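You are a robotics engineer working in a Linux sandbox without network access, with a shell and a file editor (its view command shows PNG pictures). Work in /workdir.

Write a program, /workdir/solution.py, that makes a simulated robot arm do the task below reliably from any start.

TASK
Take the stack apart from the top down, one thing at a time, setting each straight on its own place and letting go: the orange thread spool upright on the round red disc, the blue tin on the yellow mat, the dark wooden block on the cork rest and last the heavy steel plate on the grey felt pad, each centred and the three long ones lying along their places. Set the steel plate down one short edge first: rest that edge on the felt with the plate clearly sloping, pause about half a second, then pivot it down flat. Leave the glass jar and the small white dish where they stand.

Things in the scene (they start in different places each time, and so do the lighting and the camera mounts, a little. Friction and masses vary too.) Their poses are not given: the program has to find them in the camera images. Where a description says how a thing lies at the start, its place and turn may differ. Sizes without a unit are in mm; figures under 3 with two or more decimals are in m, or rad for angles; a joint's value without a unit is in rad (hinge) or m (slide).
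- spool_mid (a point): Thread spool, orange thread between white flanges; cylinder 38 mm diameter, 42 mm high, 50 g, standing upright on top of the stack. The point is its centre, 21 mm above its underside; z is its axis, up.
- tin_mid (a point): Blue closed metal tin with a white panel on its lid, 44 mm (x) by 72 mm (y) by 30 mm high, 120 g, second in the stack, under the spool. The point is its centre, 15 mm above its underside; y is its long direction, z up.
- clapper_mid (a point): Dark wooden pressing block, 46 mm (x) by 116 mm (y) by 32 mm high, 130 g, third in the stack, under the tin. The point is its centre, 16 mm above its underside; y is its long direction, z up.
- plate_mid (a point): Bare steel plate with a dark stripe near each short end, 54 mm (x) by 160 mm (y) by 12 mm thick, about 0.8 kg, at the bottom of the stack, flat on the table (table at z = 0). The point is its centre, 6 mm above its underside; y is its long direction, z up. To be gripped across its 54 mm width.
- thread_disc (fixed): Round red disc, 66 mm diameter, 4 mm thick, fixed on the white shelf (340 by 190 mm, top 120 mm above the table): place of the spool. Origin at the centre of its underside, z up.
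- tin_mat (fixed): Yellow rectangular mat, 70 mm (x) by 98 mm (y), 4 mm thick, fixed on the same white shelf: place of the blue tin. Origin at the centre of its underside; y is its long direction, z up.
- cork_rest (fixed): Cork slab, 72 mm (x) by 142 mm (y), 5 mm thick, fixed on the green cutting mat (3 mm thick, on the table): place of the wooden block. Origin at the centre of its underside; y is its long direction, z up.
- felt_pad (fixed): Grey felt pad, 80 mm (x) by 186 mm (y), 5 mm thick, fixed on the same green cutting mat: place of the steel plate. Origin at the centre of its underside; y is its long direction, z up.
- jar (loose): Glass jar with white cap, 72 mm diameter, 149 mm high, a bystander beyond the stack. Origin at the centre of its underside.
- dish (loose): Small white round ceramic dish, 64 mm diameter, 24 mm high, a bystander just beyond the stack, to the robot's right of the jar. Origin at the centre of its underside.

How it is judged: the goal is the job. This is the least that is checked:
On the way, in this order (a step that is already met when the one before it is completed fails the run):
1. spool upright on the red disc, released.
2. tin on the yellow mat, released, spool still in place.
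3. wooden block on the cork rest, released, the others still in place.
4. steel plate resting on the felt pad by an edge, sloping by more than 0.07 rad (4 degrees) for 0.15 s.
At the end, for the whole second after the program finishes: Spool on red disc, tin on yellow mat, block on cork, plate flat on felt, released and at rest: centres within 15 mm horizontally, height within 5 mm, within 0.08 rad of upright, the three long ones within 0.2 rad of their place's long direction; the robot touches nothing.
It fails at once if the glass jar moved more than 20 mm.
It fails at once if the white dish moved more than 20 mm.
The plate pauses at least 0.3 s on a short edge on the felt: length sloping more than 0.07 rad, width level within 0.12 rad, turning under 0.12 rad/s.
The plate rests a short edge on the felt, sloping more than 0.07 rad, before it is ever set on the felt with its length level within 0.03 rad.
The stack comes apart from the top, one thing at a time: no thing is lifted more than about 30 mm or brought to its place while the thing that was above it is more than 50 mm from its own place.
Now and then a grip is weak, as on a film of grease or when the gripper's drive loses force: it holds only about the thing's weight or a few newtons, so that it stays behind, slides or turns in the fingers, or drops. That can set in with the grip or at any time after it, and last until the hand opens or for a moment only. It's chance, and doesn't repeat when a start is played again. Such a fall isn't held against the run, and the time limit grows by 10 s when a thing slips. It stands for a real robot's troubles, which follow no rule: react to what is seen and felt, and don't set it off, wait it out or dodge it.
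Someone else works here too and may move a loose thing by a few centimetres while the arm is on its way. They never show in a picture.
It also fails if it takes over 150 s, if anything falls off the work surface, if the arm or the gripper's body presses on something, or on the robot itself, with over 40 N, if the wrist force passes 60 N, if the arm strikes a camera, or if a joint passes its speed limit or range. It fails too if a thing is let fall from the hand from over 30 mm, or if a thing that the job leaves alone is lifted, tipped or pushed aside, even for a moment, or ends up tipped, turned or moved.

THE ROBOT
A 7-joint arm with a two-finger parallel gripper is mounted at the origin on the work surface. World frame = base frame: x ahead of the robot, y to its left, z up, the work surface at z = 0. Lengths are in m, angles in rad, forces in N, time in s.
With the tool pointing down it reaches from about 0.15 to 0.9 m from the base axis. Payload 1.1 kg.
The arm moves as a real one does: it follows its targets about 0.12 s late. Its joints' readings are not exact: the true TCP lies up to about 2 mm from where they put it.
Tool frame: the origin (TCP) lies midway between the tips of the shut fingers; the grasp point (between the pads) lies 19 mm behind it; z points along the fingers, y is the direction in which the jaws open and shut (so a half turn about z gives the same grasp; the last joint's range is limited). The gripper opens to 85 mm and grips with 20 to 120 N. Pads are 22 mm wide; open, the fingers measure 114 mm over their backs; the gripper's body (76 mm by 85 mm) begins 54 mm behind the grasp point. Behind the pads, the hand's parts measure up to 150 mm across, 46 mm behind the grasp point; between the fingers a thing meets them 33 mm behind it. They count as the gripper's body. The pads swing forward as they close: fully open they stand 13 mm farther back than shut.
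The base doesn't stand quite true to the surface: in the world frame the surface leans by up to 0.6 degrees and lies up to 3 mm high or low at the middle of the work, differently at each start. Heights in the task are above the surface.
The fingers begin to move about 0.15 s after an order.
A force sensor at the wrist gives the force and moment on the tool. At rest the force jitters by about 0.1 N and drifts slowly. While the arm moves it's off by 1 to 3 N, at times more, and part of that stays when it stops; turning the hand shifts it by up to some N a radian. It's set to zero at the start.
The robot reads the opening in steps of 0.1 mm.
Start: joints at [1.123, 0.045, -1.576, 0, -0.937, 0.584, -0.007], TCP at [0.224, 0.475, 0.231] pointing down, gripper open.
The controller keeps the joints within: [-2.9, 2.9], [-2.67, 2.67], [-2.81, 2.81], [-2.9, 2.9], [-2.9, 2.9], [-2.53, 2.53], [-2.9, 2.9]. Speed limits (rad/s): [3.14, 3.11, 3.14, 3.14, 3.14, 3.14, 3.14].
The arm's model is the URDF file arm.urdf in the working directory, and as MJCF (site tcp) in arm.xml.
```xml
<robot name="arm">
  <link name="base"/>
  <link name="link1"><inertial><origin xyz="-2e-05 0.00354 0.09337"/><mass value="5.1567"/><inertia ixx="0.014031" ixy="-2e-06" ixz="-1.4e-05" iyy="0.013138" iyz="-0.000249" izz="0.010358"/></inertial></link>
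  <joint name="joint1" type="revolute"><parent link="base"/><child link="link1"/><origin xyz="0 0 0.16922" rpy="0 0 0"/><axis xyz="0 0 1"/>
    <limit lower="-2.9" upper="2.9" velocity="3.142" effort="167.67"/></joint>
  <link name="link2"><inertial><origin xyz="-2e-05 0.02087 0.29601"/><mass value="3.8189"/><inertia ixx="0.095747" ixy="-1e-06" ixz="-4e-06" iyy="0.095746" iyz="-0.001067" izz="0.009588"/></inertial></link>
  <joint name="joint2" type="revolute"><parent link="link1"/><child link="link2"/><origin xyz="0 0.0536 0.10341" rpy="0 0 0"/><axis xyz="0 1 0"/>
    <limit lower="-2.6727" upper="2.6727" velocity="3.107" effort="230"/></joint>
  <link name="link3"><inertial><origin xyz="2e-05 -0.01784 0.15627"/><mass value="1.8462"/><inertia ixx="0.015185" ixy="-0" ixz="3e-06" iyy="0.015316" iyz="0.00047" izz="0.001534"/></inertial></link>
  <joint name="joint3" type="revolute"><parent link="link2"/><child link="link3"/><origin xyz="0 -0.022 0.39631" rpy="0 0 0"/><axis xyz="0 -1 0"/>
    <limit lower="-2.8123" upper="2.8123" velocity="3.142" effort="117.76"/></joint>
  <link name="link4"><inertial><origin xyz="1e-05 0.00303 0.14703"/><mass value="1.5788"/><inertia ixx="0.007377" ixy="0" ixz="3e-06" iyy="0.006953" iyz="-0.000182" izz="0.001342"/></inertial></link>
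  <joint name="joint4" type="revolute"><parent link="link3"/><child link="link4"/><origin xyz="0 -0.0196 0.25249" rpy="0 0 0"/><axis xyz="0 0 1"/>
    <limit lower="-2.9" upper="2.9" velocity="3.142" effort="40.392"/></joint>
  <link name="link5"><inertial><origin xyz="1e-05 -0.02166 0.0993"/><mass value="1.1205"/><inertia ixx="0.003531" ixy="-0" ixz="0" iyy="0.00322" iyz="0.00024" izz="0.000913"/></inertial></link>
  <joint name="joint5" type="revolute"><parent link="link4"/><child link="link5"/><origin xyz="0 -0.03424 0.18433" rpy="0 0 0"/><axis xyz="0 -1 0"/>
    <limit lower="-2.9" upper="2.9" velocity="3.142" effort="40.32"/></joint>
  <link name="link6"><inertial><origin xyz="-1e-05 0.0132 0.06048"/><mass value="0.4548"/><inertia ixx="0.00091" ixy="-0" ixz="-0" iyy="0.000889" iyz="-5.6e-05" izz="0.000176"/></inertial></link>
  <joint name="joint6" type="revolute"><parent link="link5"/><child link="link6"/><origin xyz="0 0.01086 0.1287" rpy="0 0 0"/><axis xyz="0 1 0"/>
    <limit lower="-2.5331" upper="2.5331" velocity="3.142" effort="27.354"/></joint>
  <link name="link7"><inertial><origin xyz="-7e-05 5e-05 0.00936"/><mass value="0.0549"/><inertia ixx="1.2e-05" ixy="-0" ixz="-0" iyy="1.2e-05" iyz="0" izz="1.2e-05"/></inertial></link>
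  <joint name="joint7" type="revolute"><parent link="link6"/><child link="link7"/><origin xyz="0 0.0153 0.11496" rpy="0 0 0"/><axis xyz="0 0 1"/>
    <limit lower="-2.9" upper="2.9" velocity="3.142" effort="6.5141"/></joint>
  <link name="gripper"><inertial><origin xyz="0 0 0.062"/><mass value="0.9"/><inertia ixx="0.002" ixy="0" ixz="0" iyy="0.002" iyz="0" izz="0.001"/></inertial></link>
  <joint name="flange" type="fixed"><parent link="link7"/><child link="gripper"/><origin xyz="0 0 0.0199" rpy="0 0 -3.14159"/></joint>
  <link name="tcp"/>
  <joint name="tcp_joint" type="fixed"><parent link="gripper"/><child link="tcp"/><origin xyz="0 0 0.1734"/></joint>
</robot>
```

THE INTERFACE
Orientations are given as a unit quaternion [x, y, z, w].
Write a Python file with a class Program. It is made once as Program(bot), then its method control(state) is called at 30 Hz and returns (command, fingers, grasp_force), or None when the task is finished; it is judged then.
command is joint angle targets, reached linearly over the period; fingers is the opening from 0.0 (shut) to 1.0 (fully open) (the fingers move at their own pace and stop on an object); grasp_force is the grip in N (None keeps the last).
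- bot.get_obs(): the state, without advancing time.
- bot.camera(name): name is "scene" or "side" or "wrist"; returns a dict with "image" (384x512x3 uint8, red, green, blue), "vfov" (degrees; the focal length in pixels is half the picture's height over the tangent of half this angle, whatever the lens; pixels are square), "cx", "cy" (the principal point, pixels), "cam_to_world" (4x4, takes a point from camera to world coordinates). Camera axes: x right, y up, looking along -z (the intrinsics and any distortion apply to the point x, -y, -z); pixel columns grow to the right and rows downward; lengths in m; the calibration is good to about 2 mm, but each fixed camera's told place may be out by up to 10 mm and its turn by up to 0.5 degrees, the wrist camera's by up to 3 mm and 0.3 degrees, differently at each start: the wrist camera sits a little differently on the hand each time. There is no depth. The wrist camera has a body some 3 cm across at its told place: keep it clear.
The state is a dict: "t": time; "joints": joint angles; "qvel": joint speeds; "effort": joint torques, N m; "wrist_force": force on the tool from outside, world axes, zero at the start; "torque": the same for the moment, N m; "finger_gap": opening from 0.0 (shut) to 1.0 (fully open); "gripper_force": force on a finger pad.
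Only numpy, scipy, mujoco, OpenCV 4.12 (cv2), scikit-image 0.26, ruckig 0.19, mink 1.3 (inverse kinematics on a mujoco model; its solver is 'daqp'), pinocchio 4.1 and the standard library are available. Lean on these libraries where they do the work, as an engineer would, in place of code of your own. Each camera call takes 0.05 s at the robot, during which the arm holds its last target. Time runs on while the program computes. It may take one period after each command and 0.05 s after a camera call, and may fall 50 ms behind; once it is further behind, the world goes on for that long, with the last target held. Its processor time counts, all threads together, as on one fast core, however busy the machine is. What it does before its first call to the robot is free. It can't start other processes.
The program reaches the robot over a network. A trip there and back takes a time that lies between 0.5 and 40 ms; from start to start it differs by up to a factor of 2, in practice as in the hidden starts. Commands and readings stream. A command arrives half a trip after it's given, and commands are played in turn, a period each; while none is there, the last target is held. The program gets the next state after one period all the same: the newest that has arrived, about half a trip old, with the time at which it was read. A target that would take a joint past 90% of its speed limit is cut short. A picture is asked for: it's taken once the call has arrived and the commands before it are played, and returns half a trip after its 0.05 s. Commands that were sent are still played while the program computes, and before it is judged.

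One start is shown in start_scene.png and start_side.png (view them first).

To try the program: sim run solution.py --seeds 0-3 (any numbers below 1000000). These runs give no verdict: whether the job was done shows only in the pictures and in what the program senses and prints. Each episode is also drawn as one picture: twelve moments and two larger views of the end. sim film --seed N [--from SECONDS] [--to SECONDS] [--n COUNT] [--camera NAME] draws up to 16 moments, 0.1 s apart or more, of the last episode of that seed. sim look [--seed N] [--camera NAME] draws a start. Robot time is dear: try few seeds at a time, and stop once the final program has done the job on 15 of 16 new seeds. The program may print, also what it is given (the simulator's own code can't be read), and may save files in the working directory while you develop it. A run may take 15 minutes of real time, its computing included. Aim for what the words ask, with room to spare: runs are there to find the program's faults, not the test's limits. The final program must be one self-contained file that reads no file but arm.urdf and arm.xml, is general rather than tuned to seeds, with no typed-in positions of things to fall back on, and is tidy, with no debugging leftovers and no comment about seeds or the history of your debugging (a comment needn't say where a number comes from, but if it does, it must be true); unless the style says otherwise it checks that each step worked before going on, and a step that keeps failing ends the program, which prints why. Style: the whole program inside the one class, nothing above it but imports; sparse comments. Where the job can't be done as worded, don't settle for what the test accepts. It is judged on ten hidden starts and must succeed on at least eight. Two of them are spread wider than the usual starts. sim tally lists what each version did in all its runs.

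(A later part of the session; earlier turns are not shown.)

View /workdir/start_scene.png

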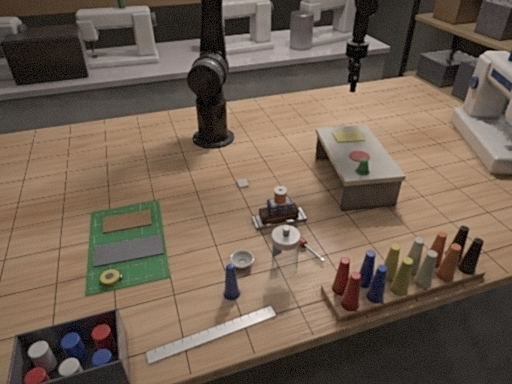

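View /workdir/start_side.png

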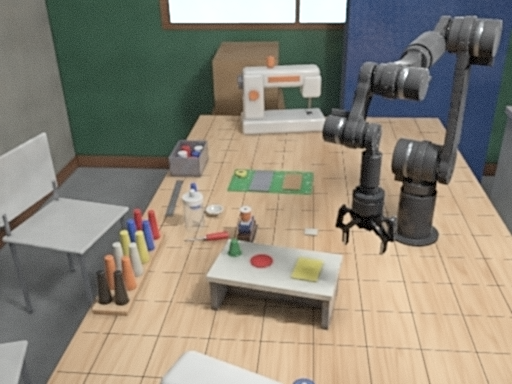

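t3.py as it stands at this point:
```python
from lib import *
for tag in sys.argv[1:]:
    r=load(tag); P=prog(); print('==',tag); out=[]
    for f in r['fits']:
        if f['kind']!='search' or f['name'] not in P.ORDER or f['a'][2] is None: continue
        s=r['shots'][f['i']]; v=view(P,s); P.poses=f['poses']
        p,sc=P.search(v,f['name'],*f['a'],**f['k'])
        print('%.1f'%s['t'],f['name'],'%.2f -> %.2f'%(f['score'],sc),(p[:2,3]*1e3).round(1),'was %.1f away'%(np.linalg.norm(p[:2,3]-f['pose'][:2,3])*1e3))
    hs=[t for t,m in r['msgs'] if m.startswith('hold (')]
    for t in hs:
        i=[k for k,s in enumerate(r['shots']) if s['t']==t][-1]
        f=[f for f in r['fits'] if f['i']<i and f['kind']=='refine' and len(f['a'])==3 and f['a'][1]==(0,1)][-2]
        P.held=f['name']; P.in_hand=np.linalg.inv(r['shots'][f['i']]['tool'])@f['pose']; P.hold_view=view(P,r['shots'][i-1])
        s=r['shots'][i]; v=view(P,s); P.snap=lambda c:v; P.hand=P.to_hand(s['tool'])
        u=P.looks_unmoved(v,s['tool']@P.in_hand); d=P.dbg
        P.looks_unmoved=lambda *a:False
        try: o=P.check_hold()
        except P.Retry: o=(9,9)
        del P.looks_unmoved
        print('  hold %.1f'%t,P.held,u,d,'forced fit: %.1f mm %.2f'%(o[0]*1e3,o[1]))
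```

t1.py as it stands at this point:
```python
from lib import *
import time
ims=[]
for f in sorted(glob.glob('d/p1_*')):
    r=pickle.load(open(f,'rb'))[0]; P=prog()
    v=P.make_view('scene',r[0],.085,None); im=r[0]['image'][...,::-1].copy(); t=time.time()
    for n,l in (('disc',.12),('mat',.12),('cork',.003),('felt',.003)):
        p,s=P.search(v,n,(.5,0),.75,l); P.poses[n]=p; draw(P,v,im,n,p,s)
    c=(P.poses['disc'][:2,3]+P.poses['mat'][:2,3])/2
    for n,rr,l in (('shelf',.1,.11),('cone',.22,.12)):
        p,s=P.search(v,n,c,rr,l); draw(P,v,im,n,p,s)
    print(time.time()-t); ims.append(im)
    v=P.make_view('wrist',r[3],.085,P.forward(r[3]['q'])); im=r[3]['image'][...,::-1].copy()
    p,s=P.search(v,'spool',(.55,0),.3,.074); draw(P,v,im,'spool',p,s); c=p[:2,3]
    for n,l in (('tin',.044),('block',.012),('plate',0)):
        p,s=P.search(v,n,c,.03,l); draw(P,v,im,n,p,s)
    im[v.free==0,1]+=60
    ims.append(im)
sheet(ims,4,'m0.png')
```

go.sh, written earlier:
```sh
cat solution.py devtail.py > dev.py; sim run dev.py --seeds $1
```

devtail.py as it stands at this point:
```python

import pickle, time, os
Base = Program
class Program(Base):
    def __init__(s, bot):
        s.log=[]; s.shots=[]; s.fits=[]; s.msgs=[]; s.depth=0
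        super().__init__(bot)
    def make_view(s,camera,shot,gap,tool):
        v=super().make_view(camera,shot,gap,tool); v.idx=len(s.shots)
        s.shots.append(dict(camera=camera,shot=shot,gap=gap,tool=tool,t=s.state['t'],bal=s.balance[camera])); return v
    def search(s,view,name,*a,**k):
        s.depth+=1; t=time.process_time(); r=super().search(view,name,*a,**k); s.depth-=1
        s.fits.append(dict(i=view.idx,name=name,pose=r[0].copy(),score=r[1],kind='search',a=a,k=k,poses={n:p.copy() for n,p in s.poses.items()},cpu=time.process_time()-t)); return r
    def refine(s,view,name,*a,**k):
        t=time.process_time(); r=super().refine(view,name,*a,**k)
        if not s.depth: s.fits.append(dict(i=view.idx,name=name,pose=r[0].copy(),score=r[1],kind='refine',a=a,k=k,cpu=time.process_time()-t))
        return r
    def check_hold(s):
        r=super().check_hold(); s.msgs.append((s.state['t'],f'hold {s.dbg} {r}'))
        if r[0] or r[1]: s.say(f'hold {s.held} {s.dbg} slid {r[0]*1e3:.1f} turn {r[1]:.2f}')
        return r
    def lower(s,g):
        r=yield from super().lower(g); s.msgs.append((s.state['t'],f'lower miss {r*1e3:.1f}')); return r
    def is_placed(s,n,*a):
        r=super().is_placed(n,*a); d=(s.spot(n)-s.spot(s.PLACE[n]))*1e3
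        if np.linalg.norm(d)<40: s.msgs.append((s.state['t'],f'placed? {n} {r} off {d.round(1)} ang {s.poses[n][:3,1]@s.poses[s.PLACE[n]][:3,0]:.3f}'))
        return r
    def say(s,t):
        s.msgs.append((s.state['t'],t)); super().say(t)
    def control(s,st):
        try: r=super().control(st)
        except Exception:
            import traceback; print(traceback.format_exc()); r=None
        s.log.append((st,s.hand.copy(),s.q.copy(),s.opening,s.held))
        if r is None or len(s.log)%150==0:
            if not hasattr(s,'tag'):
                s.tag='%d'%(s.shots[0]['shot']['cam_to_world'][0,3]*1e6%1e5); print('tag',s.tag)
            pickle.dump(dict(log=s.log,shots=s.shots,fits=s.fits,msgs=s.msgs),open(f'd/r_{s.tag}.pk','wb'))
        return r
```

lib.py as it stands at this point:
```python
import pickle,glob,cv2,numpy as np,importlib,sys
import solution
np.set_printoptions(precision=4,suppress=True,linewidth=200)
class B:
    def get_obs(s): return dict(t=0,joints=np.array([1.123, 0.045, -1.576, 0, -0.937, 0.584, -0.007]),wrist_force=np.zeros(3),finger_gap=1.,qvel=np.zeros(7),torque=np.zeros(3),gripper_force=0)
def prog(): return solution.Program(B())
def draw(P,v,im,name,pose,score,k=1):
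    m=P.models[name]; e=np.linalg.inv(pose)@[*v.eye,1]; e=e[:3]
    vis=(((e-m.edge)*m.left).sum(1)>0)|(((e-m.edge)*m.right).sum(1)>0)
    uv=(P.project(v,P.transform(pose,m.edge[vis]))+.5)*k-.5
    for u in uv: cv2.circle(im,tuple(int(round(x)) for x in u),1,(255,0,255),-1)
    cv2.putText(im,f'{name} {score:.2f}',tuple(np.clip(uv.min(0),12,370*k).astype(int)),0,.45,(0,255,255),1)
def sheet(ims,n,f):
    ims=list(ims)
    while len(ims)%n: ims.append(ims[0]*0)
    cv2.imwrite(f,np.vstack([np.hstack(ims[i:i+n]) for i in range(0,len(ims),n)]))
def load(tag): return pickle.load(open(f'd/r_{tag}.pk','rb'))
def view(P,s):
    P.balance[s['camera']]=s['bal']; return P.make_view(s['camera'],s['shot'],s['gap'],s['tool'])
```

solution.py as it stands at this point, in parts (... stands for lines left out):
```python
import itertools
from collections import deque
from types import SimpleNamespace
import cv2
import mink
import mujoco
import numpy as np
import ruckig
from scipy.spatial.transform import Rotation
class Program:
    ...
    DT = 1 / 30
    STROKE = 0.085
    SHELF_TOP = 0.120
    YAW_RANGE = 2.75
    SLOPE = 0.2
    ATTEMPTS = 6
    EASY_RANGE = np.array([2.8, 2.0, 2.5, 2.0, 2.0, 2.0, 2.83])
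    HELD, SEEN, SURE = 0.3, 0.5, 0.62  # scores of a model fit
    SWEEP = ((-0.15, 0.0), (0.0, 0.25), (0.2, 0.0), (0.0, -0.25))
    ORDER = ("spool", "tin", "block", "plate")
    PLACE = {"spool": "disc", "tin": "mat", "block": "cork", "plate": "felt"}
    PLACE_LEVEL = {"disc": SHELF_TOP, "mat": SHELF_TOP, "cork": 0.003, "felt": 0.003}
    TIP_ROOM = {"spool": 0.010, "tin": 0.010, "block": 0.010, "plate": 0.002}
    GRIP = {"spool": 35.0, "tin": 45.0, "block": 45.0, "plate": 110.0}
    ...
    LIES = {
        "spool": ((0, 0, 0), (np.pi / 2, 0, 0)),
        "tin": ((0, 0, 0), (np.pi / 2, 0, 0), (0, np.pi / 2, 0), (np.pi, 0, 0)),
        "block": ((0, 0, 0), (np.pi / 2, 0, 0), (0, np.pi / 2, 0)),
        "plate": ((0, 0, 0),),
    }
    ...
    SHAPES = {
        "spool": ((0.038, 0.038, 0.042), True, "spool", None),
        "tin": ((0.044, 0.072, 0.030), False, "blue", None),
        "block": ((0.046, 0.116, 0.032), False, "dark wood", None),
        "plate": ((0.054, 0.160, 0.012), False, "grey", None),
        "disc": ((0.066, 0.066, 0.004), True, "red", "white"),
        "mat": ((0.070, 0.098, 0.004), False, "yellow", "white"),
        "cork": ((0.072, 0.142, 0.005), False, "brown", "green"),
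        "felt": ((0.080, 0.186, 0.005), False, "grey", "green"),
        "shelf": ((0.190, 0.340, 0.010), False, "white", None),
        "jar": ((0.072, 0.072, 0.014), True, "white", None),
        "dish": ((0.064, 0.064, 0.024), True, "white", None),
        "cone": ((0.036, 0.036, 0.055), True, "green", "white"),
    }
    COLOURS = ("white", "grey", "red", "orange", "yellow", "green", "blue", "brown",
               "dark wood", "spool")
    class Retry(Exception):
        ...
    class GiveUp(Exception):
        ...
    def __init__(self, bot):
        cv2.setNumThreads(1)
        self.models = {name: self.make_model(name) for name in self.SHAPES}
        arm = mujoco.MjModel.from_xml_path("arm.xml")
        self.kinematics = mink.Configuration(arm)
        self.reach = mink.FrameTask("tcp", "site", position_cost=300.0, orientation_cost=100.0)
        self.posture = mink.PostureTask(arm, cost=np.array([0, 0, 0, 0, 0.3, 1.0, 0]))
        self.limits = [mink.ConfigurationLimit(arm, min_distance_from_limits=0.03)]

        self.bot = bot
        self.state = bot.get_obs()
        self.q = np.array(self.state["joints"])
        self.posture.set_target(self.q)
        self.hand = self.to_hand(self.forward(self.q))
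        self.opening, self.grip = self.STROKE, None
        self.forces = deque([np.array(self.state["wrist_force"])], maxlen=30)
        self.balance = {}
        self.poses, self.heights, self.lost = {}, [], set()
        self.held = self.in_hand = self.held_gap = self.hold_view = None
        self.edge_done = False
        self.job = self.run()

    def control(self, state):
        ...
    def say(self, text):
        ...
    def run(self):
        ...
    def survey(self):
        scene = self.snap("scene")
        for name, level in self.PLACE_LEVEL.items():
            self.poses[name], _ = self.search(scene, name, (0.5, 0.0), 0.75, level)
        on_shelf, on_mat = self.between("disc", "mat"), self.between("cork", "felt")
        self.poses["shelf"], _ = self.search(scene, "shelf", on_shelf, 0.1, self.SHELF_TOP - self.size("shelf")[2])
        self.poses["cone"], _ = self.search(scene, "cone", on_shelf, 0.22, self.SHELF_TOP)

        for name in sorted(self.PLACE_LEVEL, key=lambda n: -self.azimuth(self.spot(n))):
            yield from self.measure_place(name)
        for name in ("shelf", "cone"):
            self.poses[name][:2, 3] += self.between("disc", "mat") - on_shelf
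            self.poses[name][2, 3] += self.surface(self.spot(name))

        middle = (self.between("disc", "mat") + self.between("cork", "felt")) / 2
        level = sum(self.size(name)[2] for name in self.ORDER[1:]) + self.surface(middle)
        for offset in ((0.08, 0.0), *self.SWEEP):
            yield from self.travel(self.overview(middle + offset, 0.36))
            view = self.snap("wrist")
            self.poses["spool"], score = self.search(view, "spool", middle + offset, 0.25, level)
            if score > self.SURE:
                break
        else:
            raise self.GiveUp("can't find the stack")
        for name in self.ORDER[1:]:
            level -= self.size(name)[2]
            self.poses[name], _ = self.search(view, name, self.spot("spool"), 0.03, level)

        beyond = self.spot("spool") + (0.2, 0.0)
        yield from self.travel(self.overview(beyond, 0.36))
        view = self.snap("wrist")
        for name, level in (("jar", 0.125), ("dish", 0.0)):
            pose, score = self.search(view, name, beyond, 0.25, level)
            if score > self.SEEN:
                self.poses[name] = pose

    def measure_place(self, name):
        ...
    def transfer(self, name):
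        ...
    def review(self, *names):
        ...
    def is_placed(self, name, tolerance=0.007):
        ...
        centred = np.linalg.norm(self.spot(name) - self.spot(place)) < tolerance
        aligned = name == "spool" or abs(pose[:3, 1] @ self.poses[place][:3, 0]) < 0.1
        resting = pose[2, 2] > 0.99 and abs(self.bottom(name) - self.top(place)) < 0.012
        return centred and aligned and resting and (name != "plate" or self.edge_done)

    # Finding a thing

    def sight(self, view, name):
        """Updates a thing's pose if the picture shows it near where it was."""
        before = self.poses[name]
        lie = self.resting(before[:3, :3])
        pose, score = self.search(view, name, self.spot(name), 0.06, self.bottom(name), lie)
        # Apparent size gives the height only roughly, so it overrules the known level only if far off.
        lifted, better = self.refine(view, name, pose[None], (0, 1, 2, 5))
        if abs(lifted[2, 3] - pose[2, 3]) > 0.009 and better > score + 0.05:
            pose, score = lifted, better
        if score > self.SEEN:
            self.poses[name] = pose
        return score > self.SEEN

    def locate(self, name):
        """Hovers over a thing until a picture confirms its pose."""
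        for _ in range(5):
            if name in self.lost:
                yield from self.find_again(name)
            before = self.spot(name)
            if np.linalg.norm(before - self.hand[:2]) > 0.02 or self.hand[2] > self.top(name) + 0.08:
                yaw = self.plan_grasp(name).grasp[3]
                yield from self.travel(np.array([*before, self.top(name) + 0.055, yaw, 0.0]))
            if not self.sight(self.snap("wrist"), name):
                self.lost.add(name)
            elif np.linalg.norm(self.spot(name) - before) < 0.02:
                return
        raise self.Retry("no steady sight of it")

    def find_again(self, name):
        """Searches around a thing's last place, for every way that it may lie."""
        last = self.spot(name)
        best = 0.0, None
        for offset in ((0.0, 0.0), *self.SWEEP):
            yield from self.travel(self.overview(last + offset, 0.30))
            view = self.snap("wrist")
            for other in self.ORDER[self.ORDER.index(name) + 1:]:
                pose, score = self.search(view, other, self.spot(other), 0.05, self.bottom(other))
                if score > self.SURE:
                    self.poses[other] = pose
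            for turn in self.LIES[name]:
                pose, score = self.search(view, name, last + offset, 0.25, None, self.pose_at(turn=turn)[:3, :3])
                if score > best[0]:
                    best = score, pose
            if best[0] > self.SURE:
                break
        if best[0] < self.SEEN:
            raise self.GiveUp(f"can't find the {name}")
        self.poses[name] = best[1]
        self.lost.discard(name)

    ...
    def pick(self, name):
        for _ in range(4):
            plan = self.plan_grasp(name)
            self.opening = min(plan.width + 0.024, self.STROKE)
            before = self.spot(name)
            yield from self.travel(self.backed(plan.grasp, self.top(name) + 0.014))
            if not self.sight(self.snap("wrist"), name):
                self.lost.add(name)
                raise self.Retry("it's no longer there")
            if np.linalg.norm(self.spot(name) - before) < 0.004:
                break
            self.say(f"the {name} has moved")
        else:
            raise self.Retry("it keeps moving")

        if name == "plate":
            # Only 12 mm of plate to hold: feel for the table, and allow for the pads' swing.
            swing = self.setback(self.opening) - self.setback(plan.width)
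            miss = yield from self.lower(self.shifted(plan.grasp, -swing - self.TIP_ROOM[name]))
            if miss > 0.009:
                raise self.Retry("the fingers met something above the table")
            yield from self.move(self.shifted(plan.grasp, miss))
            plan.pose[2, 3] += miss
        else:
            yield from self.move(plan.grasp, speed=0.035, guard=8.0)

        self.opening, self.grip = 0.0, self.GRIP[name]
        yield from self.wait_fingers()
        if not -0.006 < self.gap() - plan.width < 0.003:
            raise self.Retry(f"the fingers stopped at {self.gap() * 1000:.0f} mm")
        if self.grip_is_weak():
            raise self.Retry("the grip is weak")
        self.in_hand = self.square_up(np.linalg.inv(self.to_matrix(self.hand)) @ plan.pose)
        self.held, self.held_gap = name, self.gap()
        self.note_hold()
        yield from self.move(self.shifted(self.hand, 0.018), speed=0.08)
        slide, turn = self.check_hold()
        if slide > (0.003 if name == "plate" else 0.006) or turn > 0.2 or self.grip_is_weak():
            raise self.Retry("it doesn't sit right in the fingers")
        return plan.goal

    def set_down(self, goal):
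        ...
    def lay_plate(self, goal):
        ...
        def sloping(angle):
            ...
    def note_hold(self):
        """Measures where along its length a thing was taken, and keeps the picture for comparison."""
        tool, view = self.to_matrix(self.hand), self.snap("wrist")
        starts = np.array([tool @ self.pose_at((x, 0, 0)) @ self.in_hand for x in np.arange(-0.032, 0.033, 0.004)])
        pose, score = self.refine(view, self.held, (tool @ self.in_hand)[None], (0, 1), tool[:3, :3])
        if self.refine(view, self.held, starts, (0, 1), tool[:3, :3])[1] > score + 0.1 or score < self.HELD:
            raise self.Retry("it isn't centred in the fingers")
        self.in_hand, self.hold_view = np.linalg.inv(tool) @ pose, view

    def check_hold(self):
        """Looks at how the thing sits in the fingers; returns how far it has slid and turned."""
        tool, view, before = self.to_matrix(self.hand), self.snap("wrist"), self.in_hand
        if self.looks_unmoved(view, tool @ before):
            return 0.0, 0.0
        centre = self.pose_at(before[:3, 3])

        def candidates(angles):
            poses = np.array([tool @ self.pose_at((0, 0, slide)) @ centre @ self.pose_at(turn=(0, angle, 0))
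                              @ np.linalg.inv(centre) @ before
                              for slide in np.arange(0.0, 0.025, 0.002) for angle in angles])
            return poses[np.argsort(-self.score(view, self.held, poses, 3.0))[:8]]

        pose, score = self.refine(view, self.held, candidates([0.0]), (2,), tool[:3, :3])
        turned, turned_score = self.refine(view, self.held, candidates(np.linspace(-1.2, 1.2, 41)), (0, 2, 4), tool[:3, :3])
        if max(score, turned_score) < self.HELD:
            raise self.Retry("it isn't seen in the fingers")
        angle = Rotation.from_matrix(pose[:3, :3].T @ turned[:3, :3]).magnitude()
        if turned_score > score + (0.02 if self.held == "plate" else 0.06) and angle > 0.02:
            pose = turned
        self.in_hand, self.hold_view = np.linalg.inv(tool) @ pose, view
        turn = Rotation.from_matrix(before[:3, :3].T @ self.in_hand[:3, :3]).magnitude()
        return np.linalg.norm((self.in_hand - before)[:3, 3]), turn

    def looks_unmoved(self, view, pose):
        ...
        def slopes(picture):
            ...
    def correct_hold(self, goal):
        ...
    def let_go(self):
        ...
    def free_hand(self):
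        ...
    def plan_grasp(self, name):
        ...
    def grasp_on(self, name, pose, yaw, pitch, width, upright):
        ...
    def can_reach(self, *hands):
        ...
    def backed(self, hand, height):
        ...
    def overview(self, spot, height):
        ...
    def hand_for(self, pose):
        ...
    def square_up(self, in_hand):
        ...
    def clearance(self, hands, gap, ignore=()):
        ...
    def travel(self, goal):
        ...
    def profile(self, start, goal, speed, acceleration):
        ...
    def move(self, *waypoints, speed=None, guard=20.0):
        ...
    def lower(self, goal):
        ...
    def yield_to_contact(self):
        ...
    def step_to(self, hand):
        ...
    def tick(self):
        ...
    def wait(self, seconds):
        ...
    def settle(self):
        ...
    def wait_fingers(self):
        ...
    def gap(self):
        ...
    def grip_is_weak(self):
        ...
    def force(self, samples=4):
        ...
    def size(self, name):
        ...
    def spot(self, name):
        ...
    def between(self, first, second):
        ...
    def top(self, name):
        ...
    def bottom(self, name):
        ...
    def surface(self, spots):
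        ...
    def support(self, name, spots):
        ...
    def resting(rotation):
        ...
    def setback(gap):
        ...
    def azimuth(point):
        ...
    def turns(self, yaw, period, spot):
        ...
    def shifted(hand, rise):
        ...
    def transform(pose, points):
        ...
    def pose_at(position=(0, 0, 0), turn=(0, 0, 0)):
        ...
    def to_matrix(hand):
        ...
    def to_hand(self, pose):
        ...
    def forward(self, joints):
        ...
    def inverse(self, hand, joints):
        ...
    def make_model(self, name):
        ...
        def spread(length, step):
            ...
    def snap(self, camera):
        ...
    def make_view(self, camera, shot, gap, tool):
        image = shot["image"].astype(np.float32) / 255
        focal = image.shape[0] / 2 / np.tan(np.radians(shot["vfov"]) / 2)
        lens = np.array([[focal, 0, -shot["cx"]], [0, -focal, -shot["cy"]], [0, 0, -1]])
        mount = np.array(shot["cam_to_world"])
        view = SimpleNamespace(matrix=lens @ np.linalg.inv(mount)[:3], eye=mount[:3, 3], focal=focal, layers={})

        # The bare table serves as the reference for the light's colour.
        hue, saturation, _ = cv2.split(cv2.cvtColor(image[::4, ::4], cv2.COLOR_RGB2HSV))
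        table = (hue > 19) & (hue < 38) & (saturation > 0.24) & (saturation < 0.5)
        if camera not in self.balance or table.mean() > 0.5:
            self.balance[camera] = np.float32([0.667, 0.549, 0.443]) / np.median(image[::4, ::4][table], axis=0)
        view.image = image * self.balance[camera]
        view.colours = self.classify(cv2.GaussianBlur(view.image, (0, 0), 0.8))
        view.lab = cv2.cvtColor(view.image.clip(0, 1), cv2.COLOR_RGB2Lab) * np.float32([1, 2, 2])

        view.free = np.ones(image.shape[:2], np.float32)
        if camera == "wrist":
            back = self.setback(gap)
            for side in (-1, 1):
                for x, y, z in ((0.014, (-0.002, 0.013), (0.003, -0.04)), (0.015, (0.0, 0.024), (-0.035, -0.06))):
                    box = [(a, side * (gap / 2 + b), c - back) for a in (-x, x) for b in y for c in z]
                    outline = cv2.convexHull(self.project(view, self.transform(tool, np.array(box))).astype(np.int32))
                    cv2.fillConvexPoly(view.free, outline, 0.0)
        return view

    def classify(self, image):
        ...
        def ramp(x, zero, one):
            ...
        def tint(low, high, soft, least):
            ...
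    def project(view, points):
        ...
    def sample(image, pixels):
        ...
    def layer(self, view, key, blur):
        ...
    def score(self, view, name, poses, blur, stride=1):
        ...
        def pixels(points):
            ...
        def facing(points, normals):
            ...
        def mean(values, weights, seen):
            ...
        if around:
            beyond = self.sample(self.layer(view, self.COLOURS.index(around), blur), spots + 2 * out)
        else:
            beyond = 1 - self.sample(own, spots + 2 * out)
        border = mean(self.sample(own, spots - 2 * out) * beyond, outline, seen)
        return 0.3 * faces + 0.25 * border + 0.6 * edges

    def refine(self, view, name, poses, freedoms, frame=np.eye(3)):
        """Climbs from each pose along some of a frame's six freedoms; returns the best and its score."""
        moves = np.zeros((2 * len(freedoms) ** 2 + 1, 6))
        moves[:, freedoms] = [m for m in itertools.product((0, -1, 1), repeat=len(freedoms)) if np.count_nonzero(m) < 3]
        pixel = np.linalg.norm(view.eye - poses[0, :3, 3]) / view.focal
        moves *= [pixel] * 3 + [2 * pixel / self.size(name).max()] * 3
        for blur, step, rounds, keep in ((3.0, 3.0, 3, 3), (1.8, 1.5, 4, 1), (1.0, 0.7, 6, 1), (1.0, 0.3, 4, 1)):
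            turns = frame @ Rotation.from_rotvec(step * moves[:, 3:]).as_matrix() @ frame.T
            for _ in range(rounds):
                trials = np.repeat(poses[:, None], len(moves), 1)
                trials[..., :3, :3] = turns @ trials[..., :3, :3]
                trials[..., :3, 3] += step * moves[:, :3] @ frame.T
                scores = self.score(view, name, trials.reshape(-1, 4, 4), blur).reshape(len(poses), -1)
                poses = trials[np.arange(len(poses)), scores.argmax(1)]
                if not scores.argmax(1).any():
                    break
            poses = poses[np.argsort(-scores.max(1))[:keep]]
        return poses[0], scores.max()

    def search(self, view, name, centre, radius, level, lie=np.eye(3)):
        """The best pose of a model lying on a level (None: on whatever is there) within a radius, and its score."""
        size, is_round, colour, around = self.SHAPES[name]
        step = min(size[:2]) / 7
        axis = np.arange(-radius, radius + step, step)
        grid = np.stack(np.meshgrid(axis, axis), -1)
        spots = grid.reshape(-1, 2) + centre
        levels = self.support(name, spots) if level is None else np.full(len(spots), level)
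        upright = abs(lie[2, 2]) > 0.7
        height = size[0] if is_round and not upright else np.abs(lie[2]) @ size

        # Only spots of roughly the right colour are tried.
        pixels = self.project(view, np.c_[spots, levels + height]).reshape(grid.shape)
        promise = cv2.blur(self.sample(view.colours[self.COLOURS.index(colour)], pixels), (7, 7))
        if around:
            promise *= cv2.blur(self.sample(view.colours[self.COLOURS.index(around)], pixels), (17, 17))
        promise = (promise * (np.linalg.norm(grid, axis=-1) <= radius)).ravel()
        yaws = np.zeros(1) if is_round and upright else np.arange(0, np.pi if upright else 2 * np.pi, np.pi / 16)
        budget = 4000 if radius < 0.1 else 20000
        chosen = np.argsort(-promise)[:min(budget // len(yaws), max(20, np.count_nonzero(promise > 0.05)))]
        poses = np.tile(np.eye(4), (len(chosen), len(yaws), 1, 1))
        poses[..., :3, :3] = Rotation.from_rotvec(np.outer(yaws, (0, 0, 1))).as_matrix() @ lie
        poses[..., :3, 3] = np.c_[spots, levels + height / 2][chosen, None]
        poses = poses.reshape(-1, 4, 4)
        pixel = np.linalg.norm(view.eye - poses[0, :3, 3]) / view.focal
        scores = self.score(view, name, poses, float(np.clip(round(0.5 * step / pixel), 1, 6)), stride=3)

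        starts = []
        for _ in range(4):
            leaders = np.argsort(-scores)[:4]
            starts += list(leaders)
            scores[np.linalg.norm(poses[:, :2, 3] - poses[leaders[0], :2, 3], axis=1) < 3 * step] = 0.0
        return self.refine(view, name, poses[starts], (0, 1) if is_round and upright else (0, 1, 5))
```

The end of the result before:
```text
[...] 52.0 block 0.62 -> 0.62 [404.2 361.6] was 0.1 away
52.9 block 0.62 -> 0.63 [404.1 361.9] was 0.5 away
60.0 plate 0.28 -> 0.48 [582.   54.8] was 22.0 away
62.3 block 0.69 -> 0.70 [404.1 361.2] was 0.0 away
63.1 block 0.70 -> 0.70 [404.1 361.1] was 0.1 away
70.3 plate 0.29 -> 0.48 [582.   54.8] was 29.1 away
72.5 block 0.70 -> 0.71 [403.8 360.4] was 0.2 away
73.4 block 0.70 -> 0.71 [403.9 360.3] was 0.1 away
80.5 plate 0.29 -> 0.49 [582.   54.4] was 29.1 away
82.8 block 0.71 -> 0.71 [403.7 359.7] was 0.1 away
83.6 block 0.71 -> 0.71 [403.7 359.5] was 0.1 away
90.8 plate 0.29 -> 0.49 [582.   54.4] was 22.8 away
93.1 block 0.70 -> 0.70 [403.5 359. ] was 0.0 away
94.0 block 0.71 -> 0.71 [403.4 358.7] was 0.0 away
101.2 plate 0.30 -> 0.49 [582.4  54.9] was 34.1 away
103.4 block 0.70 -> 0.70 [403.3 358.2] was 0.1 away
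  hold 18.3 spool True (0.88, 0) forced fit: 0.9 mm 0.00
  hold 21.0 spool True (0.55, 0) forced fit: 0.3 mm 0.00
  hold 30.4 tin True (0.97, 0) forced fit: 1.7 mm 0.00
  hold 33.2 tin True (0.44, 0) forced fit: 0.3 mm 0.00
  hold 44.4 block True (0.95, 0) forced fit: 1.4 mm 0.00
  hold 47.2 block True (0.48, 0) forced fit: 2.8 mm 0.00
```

```bash
cd /workdir; python - <<'E'
from lib import *
P=prog(); ims=[]
for tag,t in (('29625',138.7),('29625',53.3),('33412',84.5),('33412',55.1),('23597',52.0),('23899',60.7),('13149',41.1),('33412',64.4)):
    r=load(tag); s=min(r['shots'],key=lambda s:abs(s['t']-t)); v=view(P,s)
    ims+= [(v.image[...,::-1].clip(0,1)*255).astype('u1'), cv2.cvtColor((v.colours[P.COLOURS.index('dark wood')]*255).astype('u1'),cv2.COLOR_GRAY2BGR)]
sheet(ims,4,'m0.png')
E
```

View /workdir/m0.png

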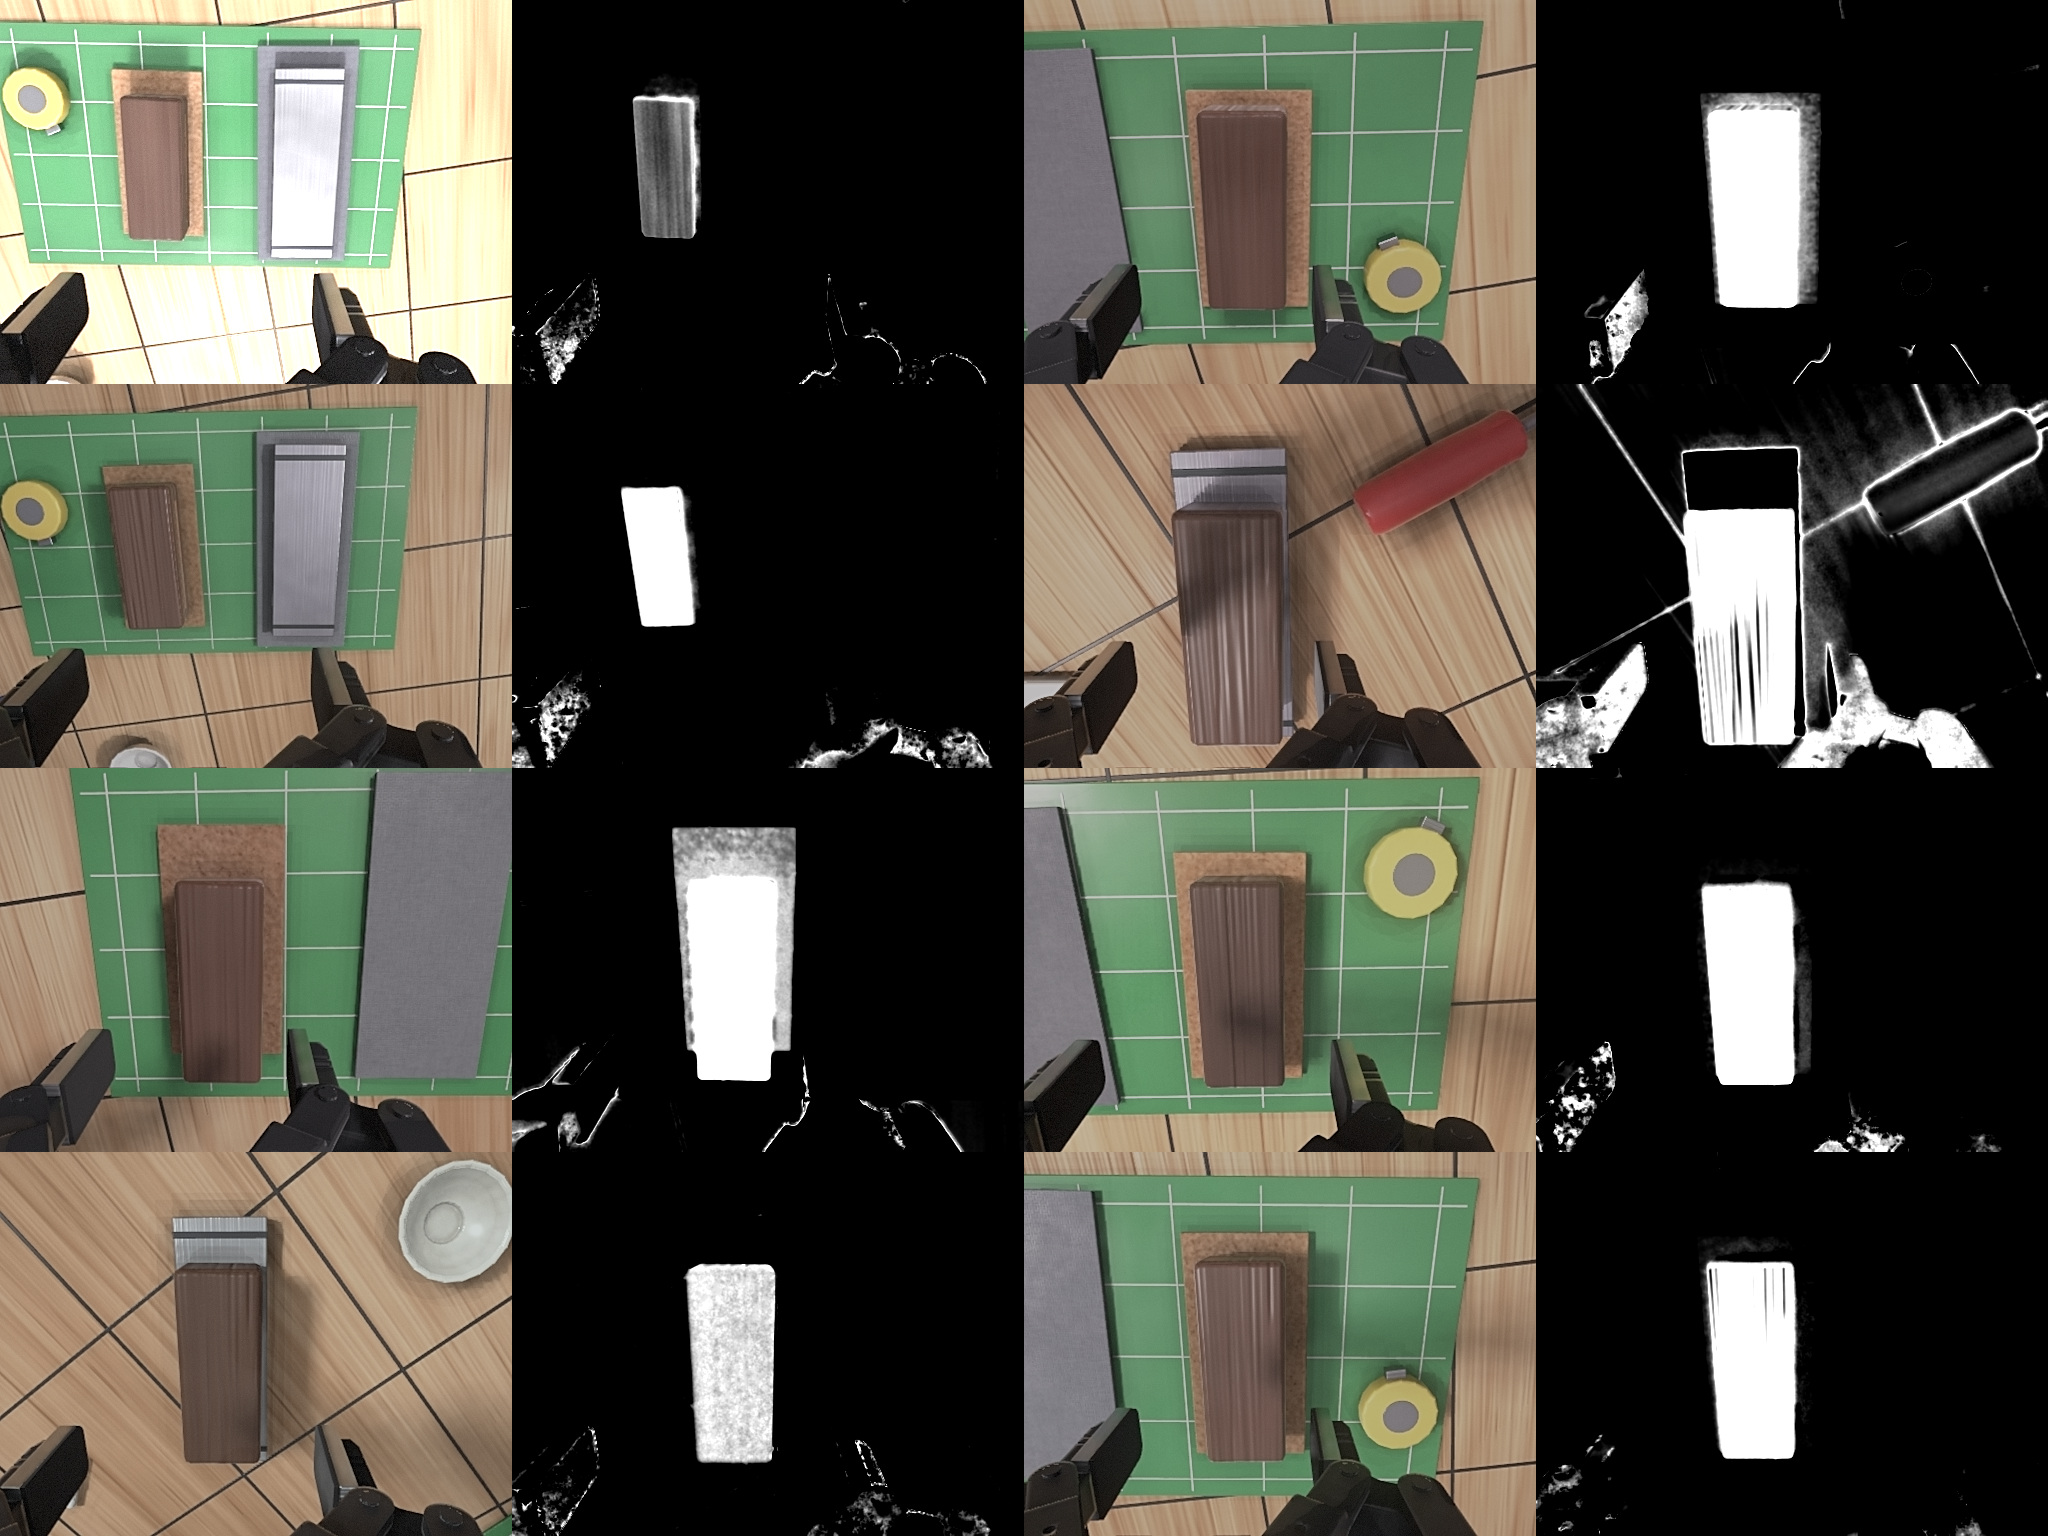

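```bash
cd /workdir; python - <<'E'
s=open('solution.py').read()
def rep(a,b):
    global s
    assert s.count(a)==1,(a,s.count(a)); s=s.replace(a,b)
a=s.index("        if camera not in self.balance"); b=s.index("        view.colours = ")
s=s[:a]+'''        gain = np.ones(3, np.float32)
        if table.mean() > 0.1:
            gain = np.float32([0.667, 0.549, 0.443]) / np.median(image[::4, ::4][table], axis=0)
            gain *= np.clip(gain.mean(), 0.75, 1.3) / gain.mean()
        view.image = image * gain
'''+s[b:]
rep("        self.balance = {}\n","")
rep('''        step = min(size[:2]) / 7
''','''        step = min(size[:2]) / 7
''')
rep("budget = 4000 if radius < 0.1 else 20000","budget = 5000 if radius < 0.1 else 24000")
rep('''        return self.refine(view, name, poses[starts], (0, 1) if is_round and upright else (0, 1, 5))
''','''        freedoms = (0, 1) if is_round and upright else (0, 1, 5)
        pose, score = self.refine(view, name, poses[starts], freedoms)

        # Parallel edges close by make false peaks: try a fine grid around the first find.
        shifts = np.array(list(itertools.product(np.linspace(-2.4, 2.4, 21) * step, repeat=2)))
        poses = np.tile(pose, (len(shifts), 1, 1))
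        poses[:, :2, 3] += shifts
        leaders = np.argsort(-self.score(view, name, poses, 1.8))[:4]
        return max((pose, score), self.refine(view, name, poses[leaders], freedoms, coarse=False), key=lambda fit: fit[1])
''')
rep("def refine(self, view, name, poses, freedoms, frame=np.eye(3)):","def refine(self, view, name, poses, freedoms, frame=np.eye(3), coarse=True):")
rep("(1.0, 0.3, 4, 1)):","(1.0, 0.3, 4, 1))[0 if coarse else 1:]:")
rep('''        pose, score = self.refine(view, self.held, (tool @ self.in_hand)[None], (0, 1), tool[:3, :3])
        if self.refine(view, self.held, starts, (0, 1), tool[:3, :3])[1] > score + 0.1 or score < self.HELD:''',
'''        freedoms = (0, 1, 2) if self.held == "plate" else (0, 1)
        pose, score = self.refine(view, self.held, (tool @ self.in_hand)[None], freedoms, tool[:3, :3])
        if self.refine(view, self.held, starts, (0, 1), tool[:3, :3])[1] > score + 0.1 or score < self.HELD:''')
rep('''        if self.looks_unmoved(view, tool @ before):
''','''        # The plate's far end lies right under the camera, where a shift wouldn't show: it's always fitted.
        if self.held != "plate" and self.looks_unmoved(view, tool @ before):
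''')
rep('''        if turned_score > score + (0.02 if self.held == "plate" else 0.06) and angle > 0.02:''','''        if turned_score > score + (0.025 if self.held == "plate" else 0.06) and angle > 0.04:''')
rep('(0.003 if name == "plate" else 0.006)','(0.004 if name == "plate" else 0.006)')
rep('''            if not self.sight(self.snap("wrist"), name):
                self.lost.add(name)
            elif''','''            if not self.sight(self.snap("wrist"), name, any_lie=True):
                self.lost.add(name)
            elif''')
rep('''    def sight(self, view, name):''','''    def sight(self, view, name, any_lie=False):''')
rep('''        if score > self.SEEN:
            self.poses[name] = pose
        return''','''        if any_lie and score < self.SURE:
            other, better = self.search_lies(view, name, self.spot(name), 0.07)
            if better > score + 0.08:
                pose, score = other, better
        if score > self.SEEN:
            self.poses[name] = pose
        return''')
rep('''            for turn in self.LIES[name]:
                pose, score = self.search(view, name, last + offset, 0.25, None, self.pose_at(turn=turn)[:3, :3])
                if score > best[0]:
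                    best = score, pose
            if best[0] > self.SURE:
                break
        if best[0] < self.SEEN:
            raise self.GiveUp(f"can't find the {name}")
        self.poses[name] = best[1]
        self.lost.discard(name)
''','''            best = max(best, self.search_lies(view, name, last + offset, 0.25), key=lambda fit: fit[1])
            if best[1] > self.SURE:
                break
        if best[1] < self.SEEN:
            raise self.GiveUp(f"can't find the {name}")
        self.poses[name] = best[0]
        self.lost.discard(name)

    def search_lies(self, view, name, centre, radius):
        return max((self.search(view, name, centre, radius, None, self.pose_at(turn=turn)[:3, :3])
                    for turn in self.LIES[name]), key=lambda fit: fit[1])
''')
rep("best = 0.0, None","best = None, 0.0")
open('solution.py','w').write(s)
s=open('devtail.py').read().replace(",bal=s.balance[camera]","").replace("s.depth=0","s.depth=0; s.dbg=None").replace("if r[0] or r[1]:","if r[0]>.002 or r[1]>.01:").replace("{s.dbg} {r}'","{s.dbg if s.held!=\"plate\" else s.held} {r[0]*1e3:.1f} {r[1]:.2f}'")
open('devtail.py','w').write(s)
s=open('lib.py').read().replace("P.balance[s['camera']]=s['bal']; ","");open('lib.py','w').write(s)
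E
python t3.py 29625 33412 23597 | grep -v hold | grep -v spool | awk '{printf "%s | ", $0; if (NR%3==0) print ""}'; python t1.py; sh go.sh 5-8
```

```text
== 29625 | 11.4 tin 0.75 -> 0.75 [554.8  27.5] was 0.1 away | 11.4 block 0.46 -> 0.46 [549.7   3.7] was 1.1 away | 
11.4 plate 0.79 -> 0.80 [553.6  26.1] was 1.1 away | 27.9 tin 0.89 -> 0.88 [555.2  27.4] was 0.1 away | 28.8 tin 0.89 -> 0.88 [554.9  27.6] was 0.2 away | 
37.8 tin 0.87 -> 0.90 [401.8 340.5] was 0.2 away | 39.2 tin 0.77 -> 0.80 [403.2 341.5] was 0.3 away | 41.5 block 0.84 -> 0.84 [554.6  26.9] was 0.0 away | 
43.3 block 0.81 -> 0.80 [554.2  24.2] was 0.6 away | 44.1 block 0.77 -> 0.77 [554.4  27.3] was 0.1 away | 53.3 block 0.69 -> 0.68 [ 546.  -327.1] was 0.0 away | 
57.4 plate 0.82 -> 0.85 [553.4  29.6] was 0.3 away | 58.3 plate 0.74 -> 0.75 [553.3  29.6] was 0.5 away | 71.3 plate 0.58 -> 0.82 [ 425.2 -307.5] was 11.6 away | 
72.1 plate 0.60 -> 0.72 [ 425.3 -306.8] was 13.3 away | 84.4 plate 0.62 -> 0.80 [ 427.3 -294.4] was 0.5 away | 85.3 plate 0.55 -> 0.72 [ 427.4 -293.6] was 23.1 away | 
87.4 plate 0.55 -> 0.70 [ 427.5 -294.4] was 25.1 away | 100.3 plate 0.62 -> 0.79 [ 429.7 -281.1] was 0.4 away | 102.2 plate 0.63 -> 0.81 [ 429.6 -281.5] was 0.2 away | 
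103.0 plate 0.55 -> 0.74 [ 430.  -281.2] was 11.5 away | 103.7 plate 0.58 -> 0.78 [ 430.  -281.4] was 0.0 away | 104.3 plate 0.57 -> 0.73 [ 430.  -280.8] was 26.8 away | 
106.5 plate 0.58 -> 0.71 [ 430.4 -281.9] was 39.9 away | 108.3 plate 0.61 -> 0.80 [ 430.3 -281.4] was 0.6 away | 110.3 plate 0.63 -> 0.82 [ 429.6 -281.4] was 0.0 away | 
111.1 plate 0.55 -> 0.75 [ 430.  -281.2] was 7.8 away | 111.7 plate 0.57 -> 0.76 [ 429.3 -281.2] was 11.2 away | 123.7 plate 0.56 -> 0.81 [ 424.9 -315.2] was 3.6 away | 
124.6 plate 0.57 -> 0.74 [ 425.1 -314.4] was 5.5 away | 137.0 plate 0.58 -> 0.81 [ 426.6 -302.8] was 0.0 away | 138.7 block 0.55 -> 0.67 [ 544.7 -326.9] was 0.6 away | 
138.7 plate 0.60 -> 0.85 [ 426.  -302.7] was 12.6 away | 142.4 tin 0.83 -> 0.80 [403.2 341.5] was 0.3 away | == 33412 | 
11.6 tin 0.55 -> 0.56 [485.1 -19.4] was 0.2 away | 11.6 block 0.51 -> 0.50 [498. -23.] was 0.7 away | 11.6 plate 0.57 -> 0.68 [492.6 -19.4] was 1.7 away | 
26.8 tin 0.80 -> 0.79 [489.7 -21.2] was 0.1 away | 27.6 tin 0.77 -> 0.76 [489.6 -21.1] was 0.1 away | 38.1 block 0.40 -> 0.41 [500.3  -4.4] was 4.5 away | 
38.1 plate 0.70 -> 0.78 [492.3 -20.5] was 0.4 away | 40.6 tin 0.78 -> 0.77 [490.4 -21.6] was 0.0 away | 41.4 tin 0.77 -> 0.75 [490.6 -21.6] was 0.1 away | 
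50.6 tin 0.76 -> 0.79 [444.8 261.7] was 0.1 away | 52.0 tin 0.66 -> 0.71 [446.1 261.5] was 0.2 away | 54.3 block 0.73 -> 0.73 [491.2 -19.5] was 0.1 away | 
55.1 block 0.72 -> 0.72 [491.3 -19.4] was 4.2 away | 55.7 block 0.73 -> 0.73 [491.4 -19.4] was 3.5 away | 64.4 block 0.66 -> 0.66 [ 617.3 -314.7] was 0.0 away | 
67.2 plate 0.82 -> 0.87 [490.5 -19.3] was 1.1 away | 68.0 plate 0.75 -> 0.77 [490.3 -19.3] was 0.2 away | 80.6 plate 0.62 -> 0.84 [ 493.9 -301.2] was 0.4 away | 
84.5 block 0.62 -> 0.61 [ 619.9 -316.5] was 0.1 away | 84.5 plate 0.61 -> 0.85 [ 493.8 -302.2] was 12.3 away | 86.3 plate 0.62 -> 0.79 [ 493.8 -301.5] was 17.4 away | 
87.2 plate 0.61 -> 0.66 [ 493.7 -301.4] was 17.9 away | 99.1 plate 0.56 -> 0.81 [ 498.  -286.9] was 8.2 away | 99.9 plate 0.57 -> 0.73 [ 497.6 -287. ] was 8.1 away | 
111.8 plate 0.60 -> 0.81 [ 497.5 -300.2] was 13.2 away | 112.6 plate 0.54 -> 0.69 [ 497.2 -299.8] was 14.9 away | 113.2 plate 0.58 -> 0.69 [ 497.3 -299.7] was 15.3 away | 
125.5 plate 0.60 -> 0.81 [ 497.4 -287.4] was 0.1 away | 126.3 plate 0.55 -> 0.72 [ 497.1 -287. ] was 0.5 away | 139.7 plate 0.56 -> 0.79 [ 497.4 -304.9] was 0.0 away | 
141.6 block 0.62 -> 0.59 [ 620.  -316.1] was 0.0 away | 141.6 plate 0.61 -> 0.85 [ 497.7 -305.1] was 0.7 away | 145.3 tin 0.71 -> 0.71 [446.1 261.5] was 0.1 away | 
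== 23597 | 10.9 tin 0.75 -> 0.74 [593.3  50.3] was 0.4 away | 10.9 block 0.50 -> 0.49 [595.5  50.8] was 0.5 away | 
10.9 plate 0.71 -> 0.74 [597.   49.6] was 0.5 away | 27.0 tin 0.85 -> 0.84 [593.4  49.8] was 0.0 away | 27.8 tin 0.84 -> 0.83 [593.3  49.6] was 0.2 away | 
37.0 tin 0.82 -> 0.87 [ 606.2 -296.4] was 0.2 away | 38.5 tin 0.71 -> 0.74 [ 606.2 -296.9] was 0.1 away | 40.9 block 0.77 -> 0.77 [594.8  48.4] was 0.1 away | 
41.7 block 0.74 -> 0.73 [594.8  48.3] was 0.2 away | 52.0 block 0.62 -> 0.64 [404.2 361.6] was 0.0 away | 52.9 block 0.62 -> 0.67 [404.2 361.8] was 0.7 away | 
60.0 plate 0.28 -> 0.52 [594.  51.] was 21.0 away | 62.3 block 0.69 -> 0.66 [404.1 361.2] was 0.0 away | 63.1 block 0.70 -> 0.61 [404.1 360.9] was 0.0 away | 
70.3 plate 0.29 -> 0.52 [594.   50.8] was 27.1 away | 72.5 block 0.70 -> 0.67 [403.8 360.4] was 0.2 away | 73.4 block 0.70 -> 0.63 [403.9 360.3] was 0.2 away | 
80.5 plate 0.29 -> 0.52 [594.4  51. ] was 26.5 away | 82.8 block 0.71 -> 0.67 [403.7 359.7] was 0.1 away | 83.6 block 0.71 -> 0.65 [403.7 359.5] was 0.1 away | 
90.8 plate 0.29 -> 0.53 [593.5  49.1] was 23.4 away | 93.1 block 0.70 -> 0.67 [403.5 359. ] was 0.0 away | 94.0 block 0.71 -> 0.64 [403.5 358.7] was 0.2 away | 
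101.2 plate 0.30 -> 0.53 [593.5  49. ] was 38.1 away | 103.4 block 0.70 -> 0.63 [403.3 358.4] was 0.1 away | 0.34958457946777344
0.27699756622314453
0.28626370429992676
0.2680175304412842
0.29184722900390625
0.2695605754852295
seed 5: ran (54.45 s, 0.68 s of it while the program computed)
  peaks (forces smoothed over 0.04 s; joint_speed as a share of its limit): {'wrist_N': 12.69, 'joint_speed': 0.45}
  printed:
    tag 21391
    [ 21.7 s] hold spool (0.59, 4) slid 4.5 turn 0.00
    [ 25.6 s] the spool is in its place
    [ 38.2 s] the tin is in its place
    [ 53.0 s] the block is in its place
    [ 53.0 s] giving up: there's no room to take the plate
seed 6: ran (87.14 s, 0.92 s of it while the program computed)
  peaks (forces smoothed over 0.04 s; joint_speed as a share of its limit): {'wrist_N': 19.22, 'joint_speed': 0.46}
  printed:
    tag 21355
    [ 19.1 s] hold spool (0.65, 25) slid 17.4 turn 0.00
    [ 19.1 s] spool: it doesn't sit right in the fingers
    [ 30.9 s] the spool is in its place
    [ 43.1 s] the tin is in its place
    [ 58.3 s] the block is in its place
    [ 76.7 s] the plate is in its place
    [ 80.2 s] the block is in its place
    [ 85.7 s] done
seed 7: ran (106.07 s, 1.22 s of it while the program computed)
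  peaks (forces smoothed over 0.04 s; joint_speed as a share of its limit): {'wrist_N': 29.42, 'joint_speed': 0.59}
  printed:
    tag 2541
    [ 24.6 s] the spool is in its place
    [ 35.7 s] the tin is in its place
    [ 50.9 s] the block is in its place
    [ 60.1 s] plate: the hand ran into something
    [ 78.0 s] hold plate (0.25, 0) slid 5.1 turn 0.25
    [ 82.3 s] hold plate (0.25, 0) slid 4.4 turn 0.08
    [ 99.0 s] the plate is in its place
    [104.6 s] done
seed 8: ran (78.92 s, 0.84 s of it while the program computed)
  peaks (forces smoothed over 0.04 s; joint_speed as a share of its limit): {'wrist_N': 12.13, 'joint_speed': 0.49}
  printed:
    tag 51293
    [ 26.1 s] the spool is in its place
    [ 39.3 s] the tin is in its place
    [ 54.5 s] the block is in its place
    [ 72.0 s] the plate is in its place
    [ 77.4 s] done
seed 5 drawn, picture: /workdir/pics/film_20_5.png
seed 6 drawn, picture: /workdir/pics/film_20_6.png
seed 7 drawn, picture: /workdir/pics/film_20_7.png
seed 8 drawn, picture: /workdir/pics/film_20_8.png
4 run
```

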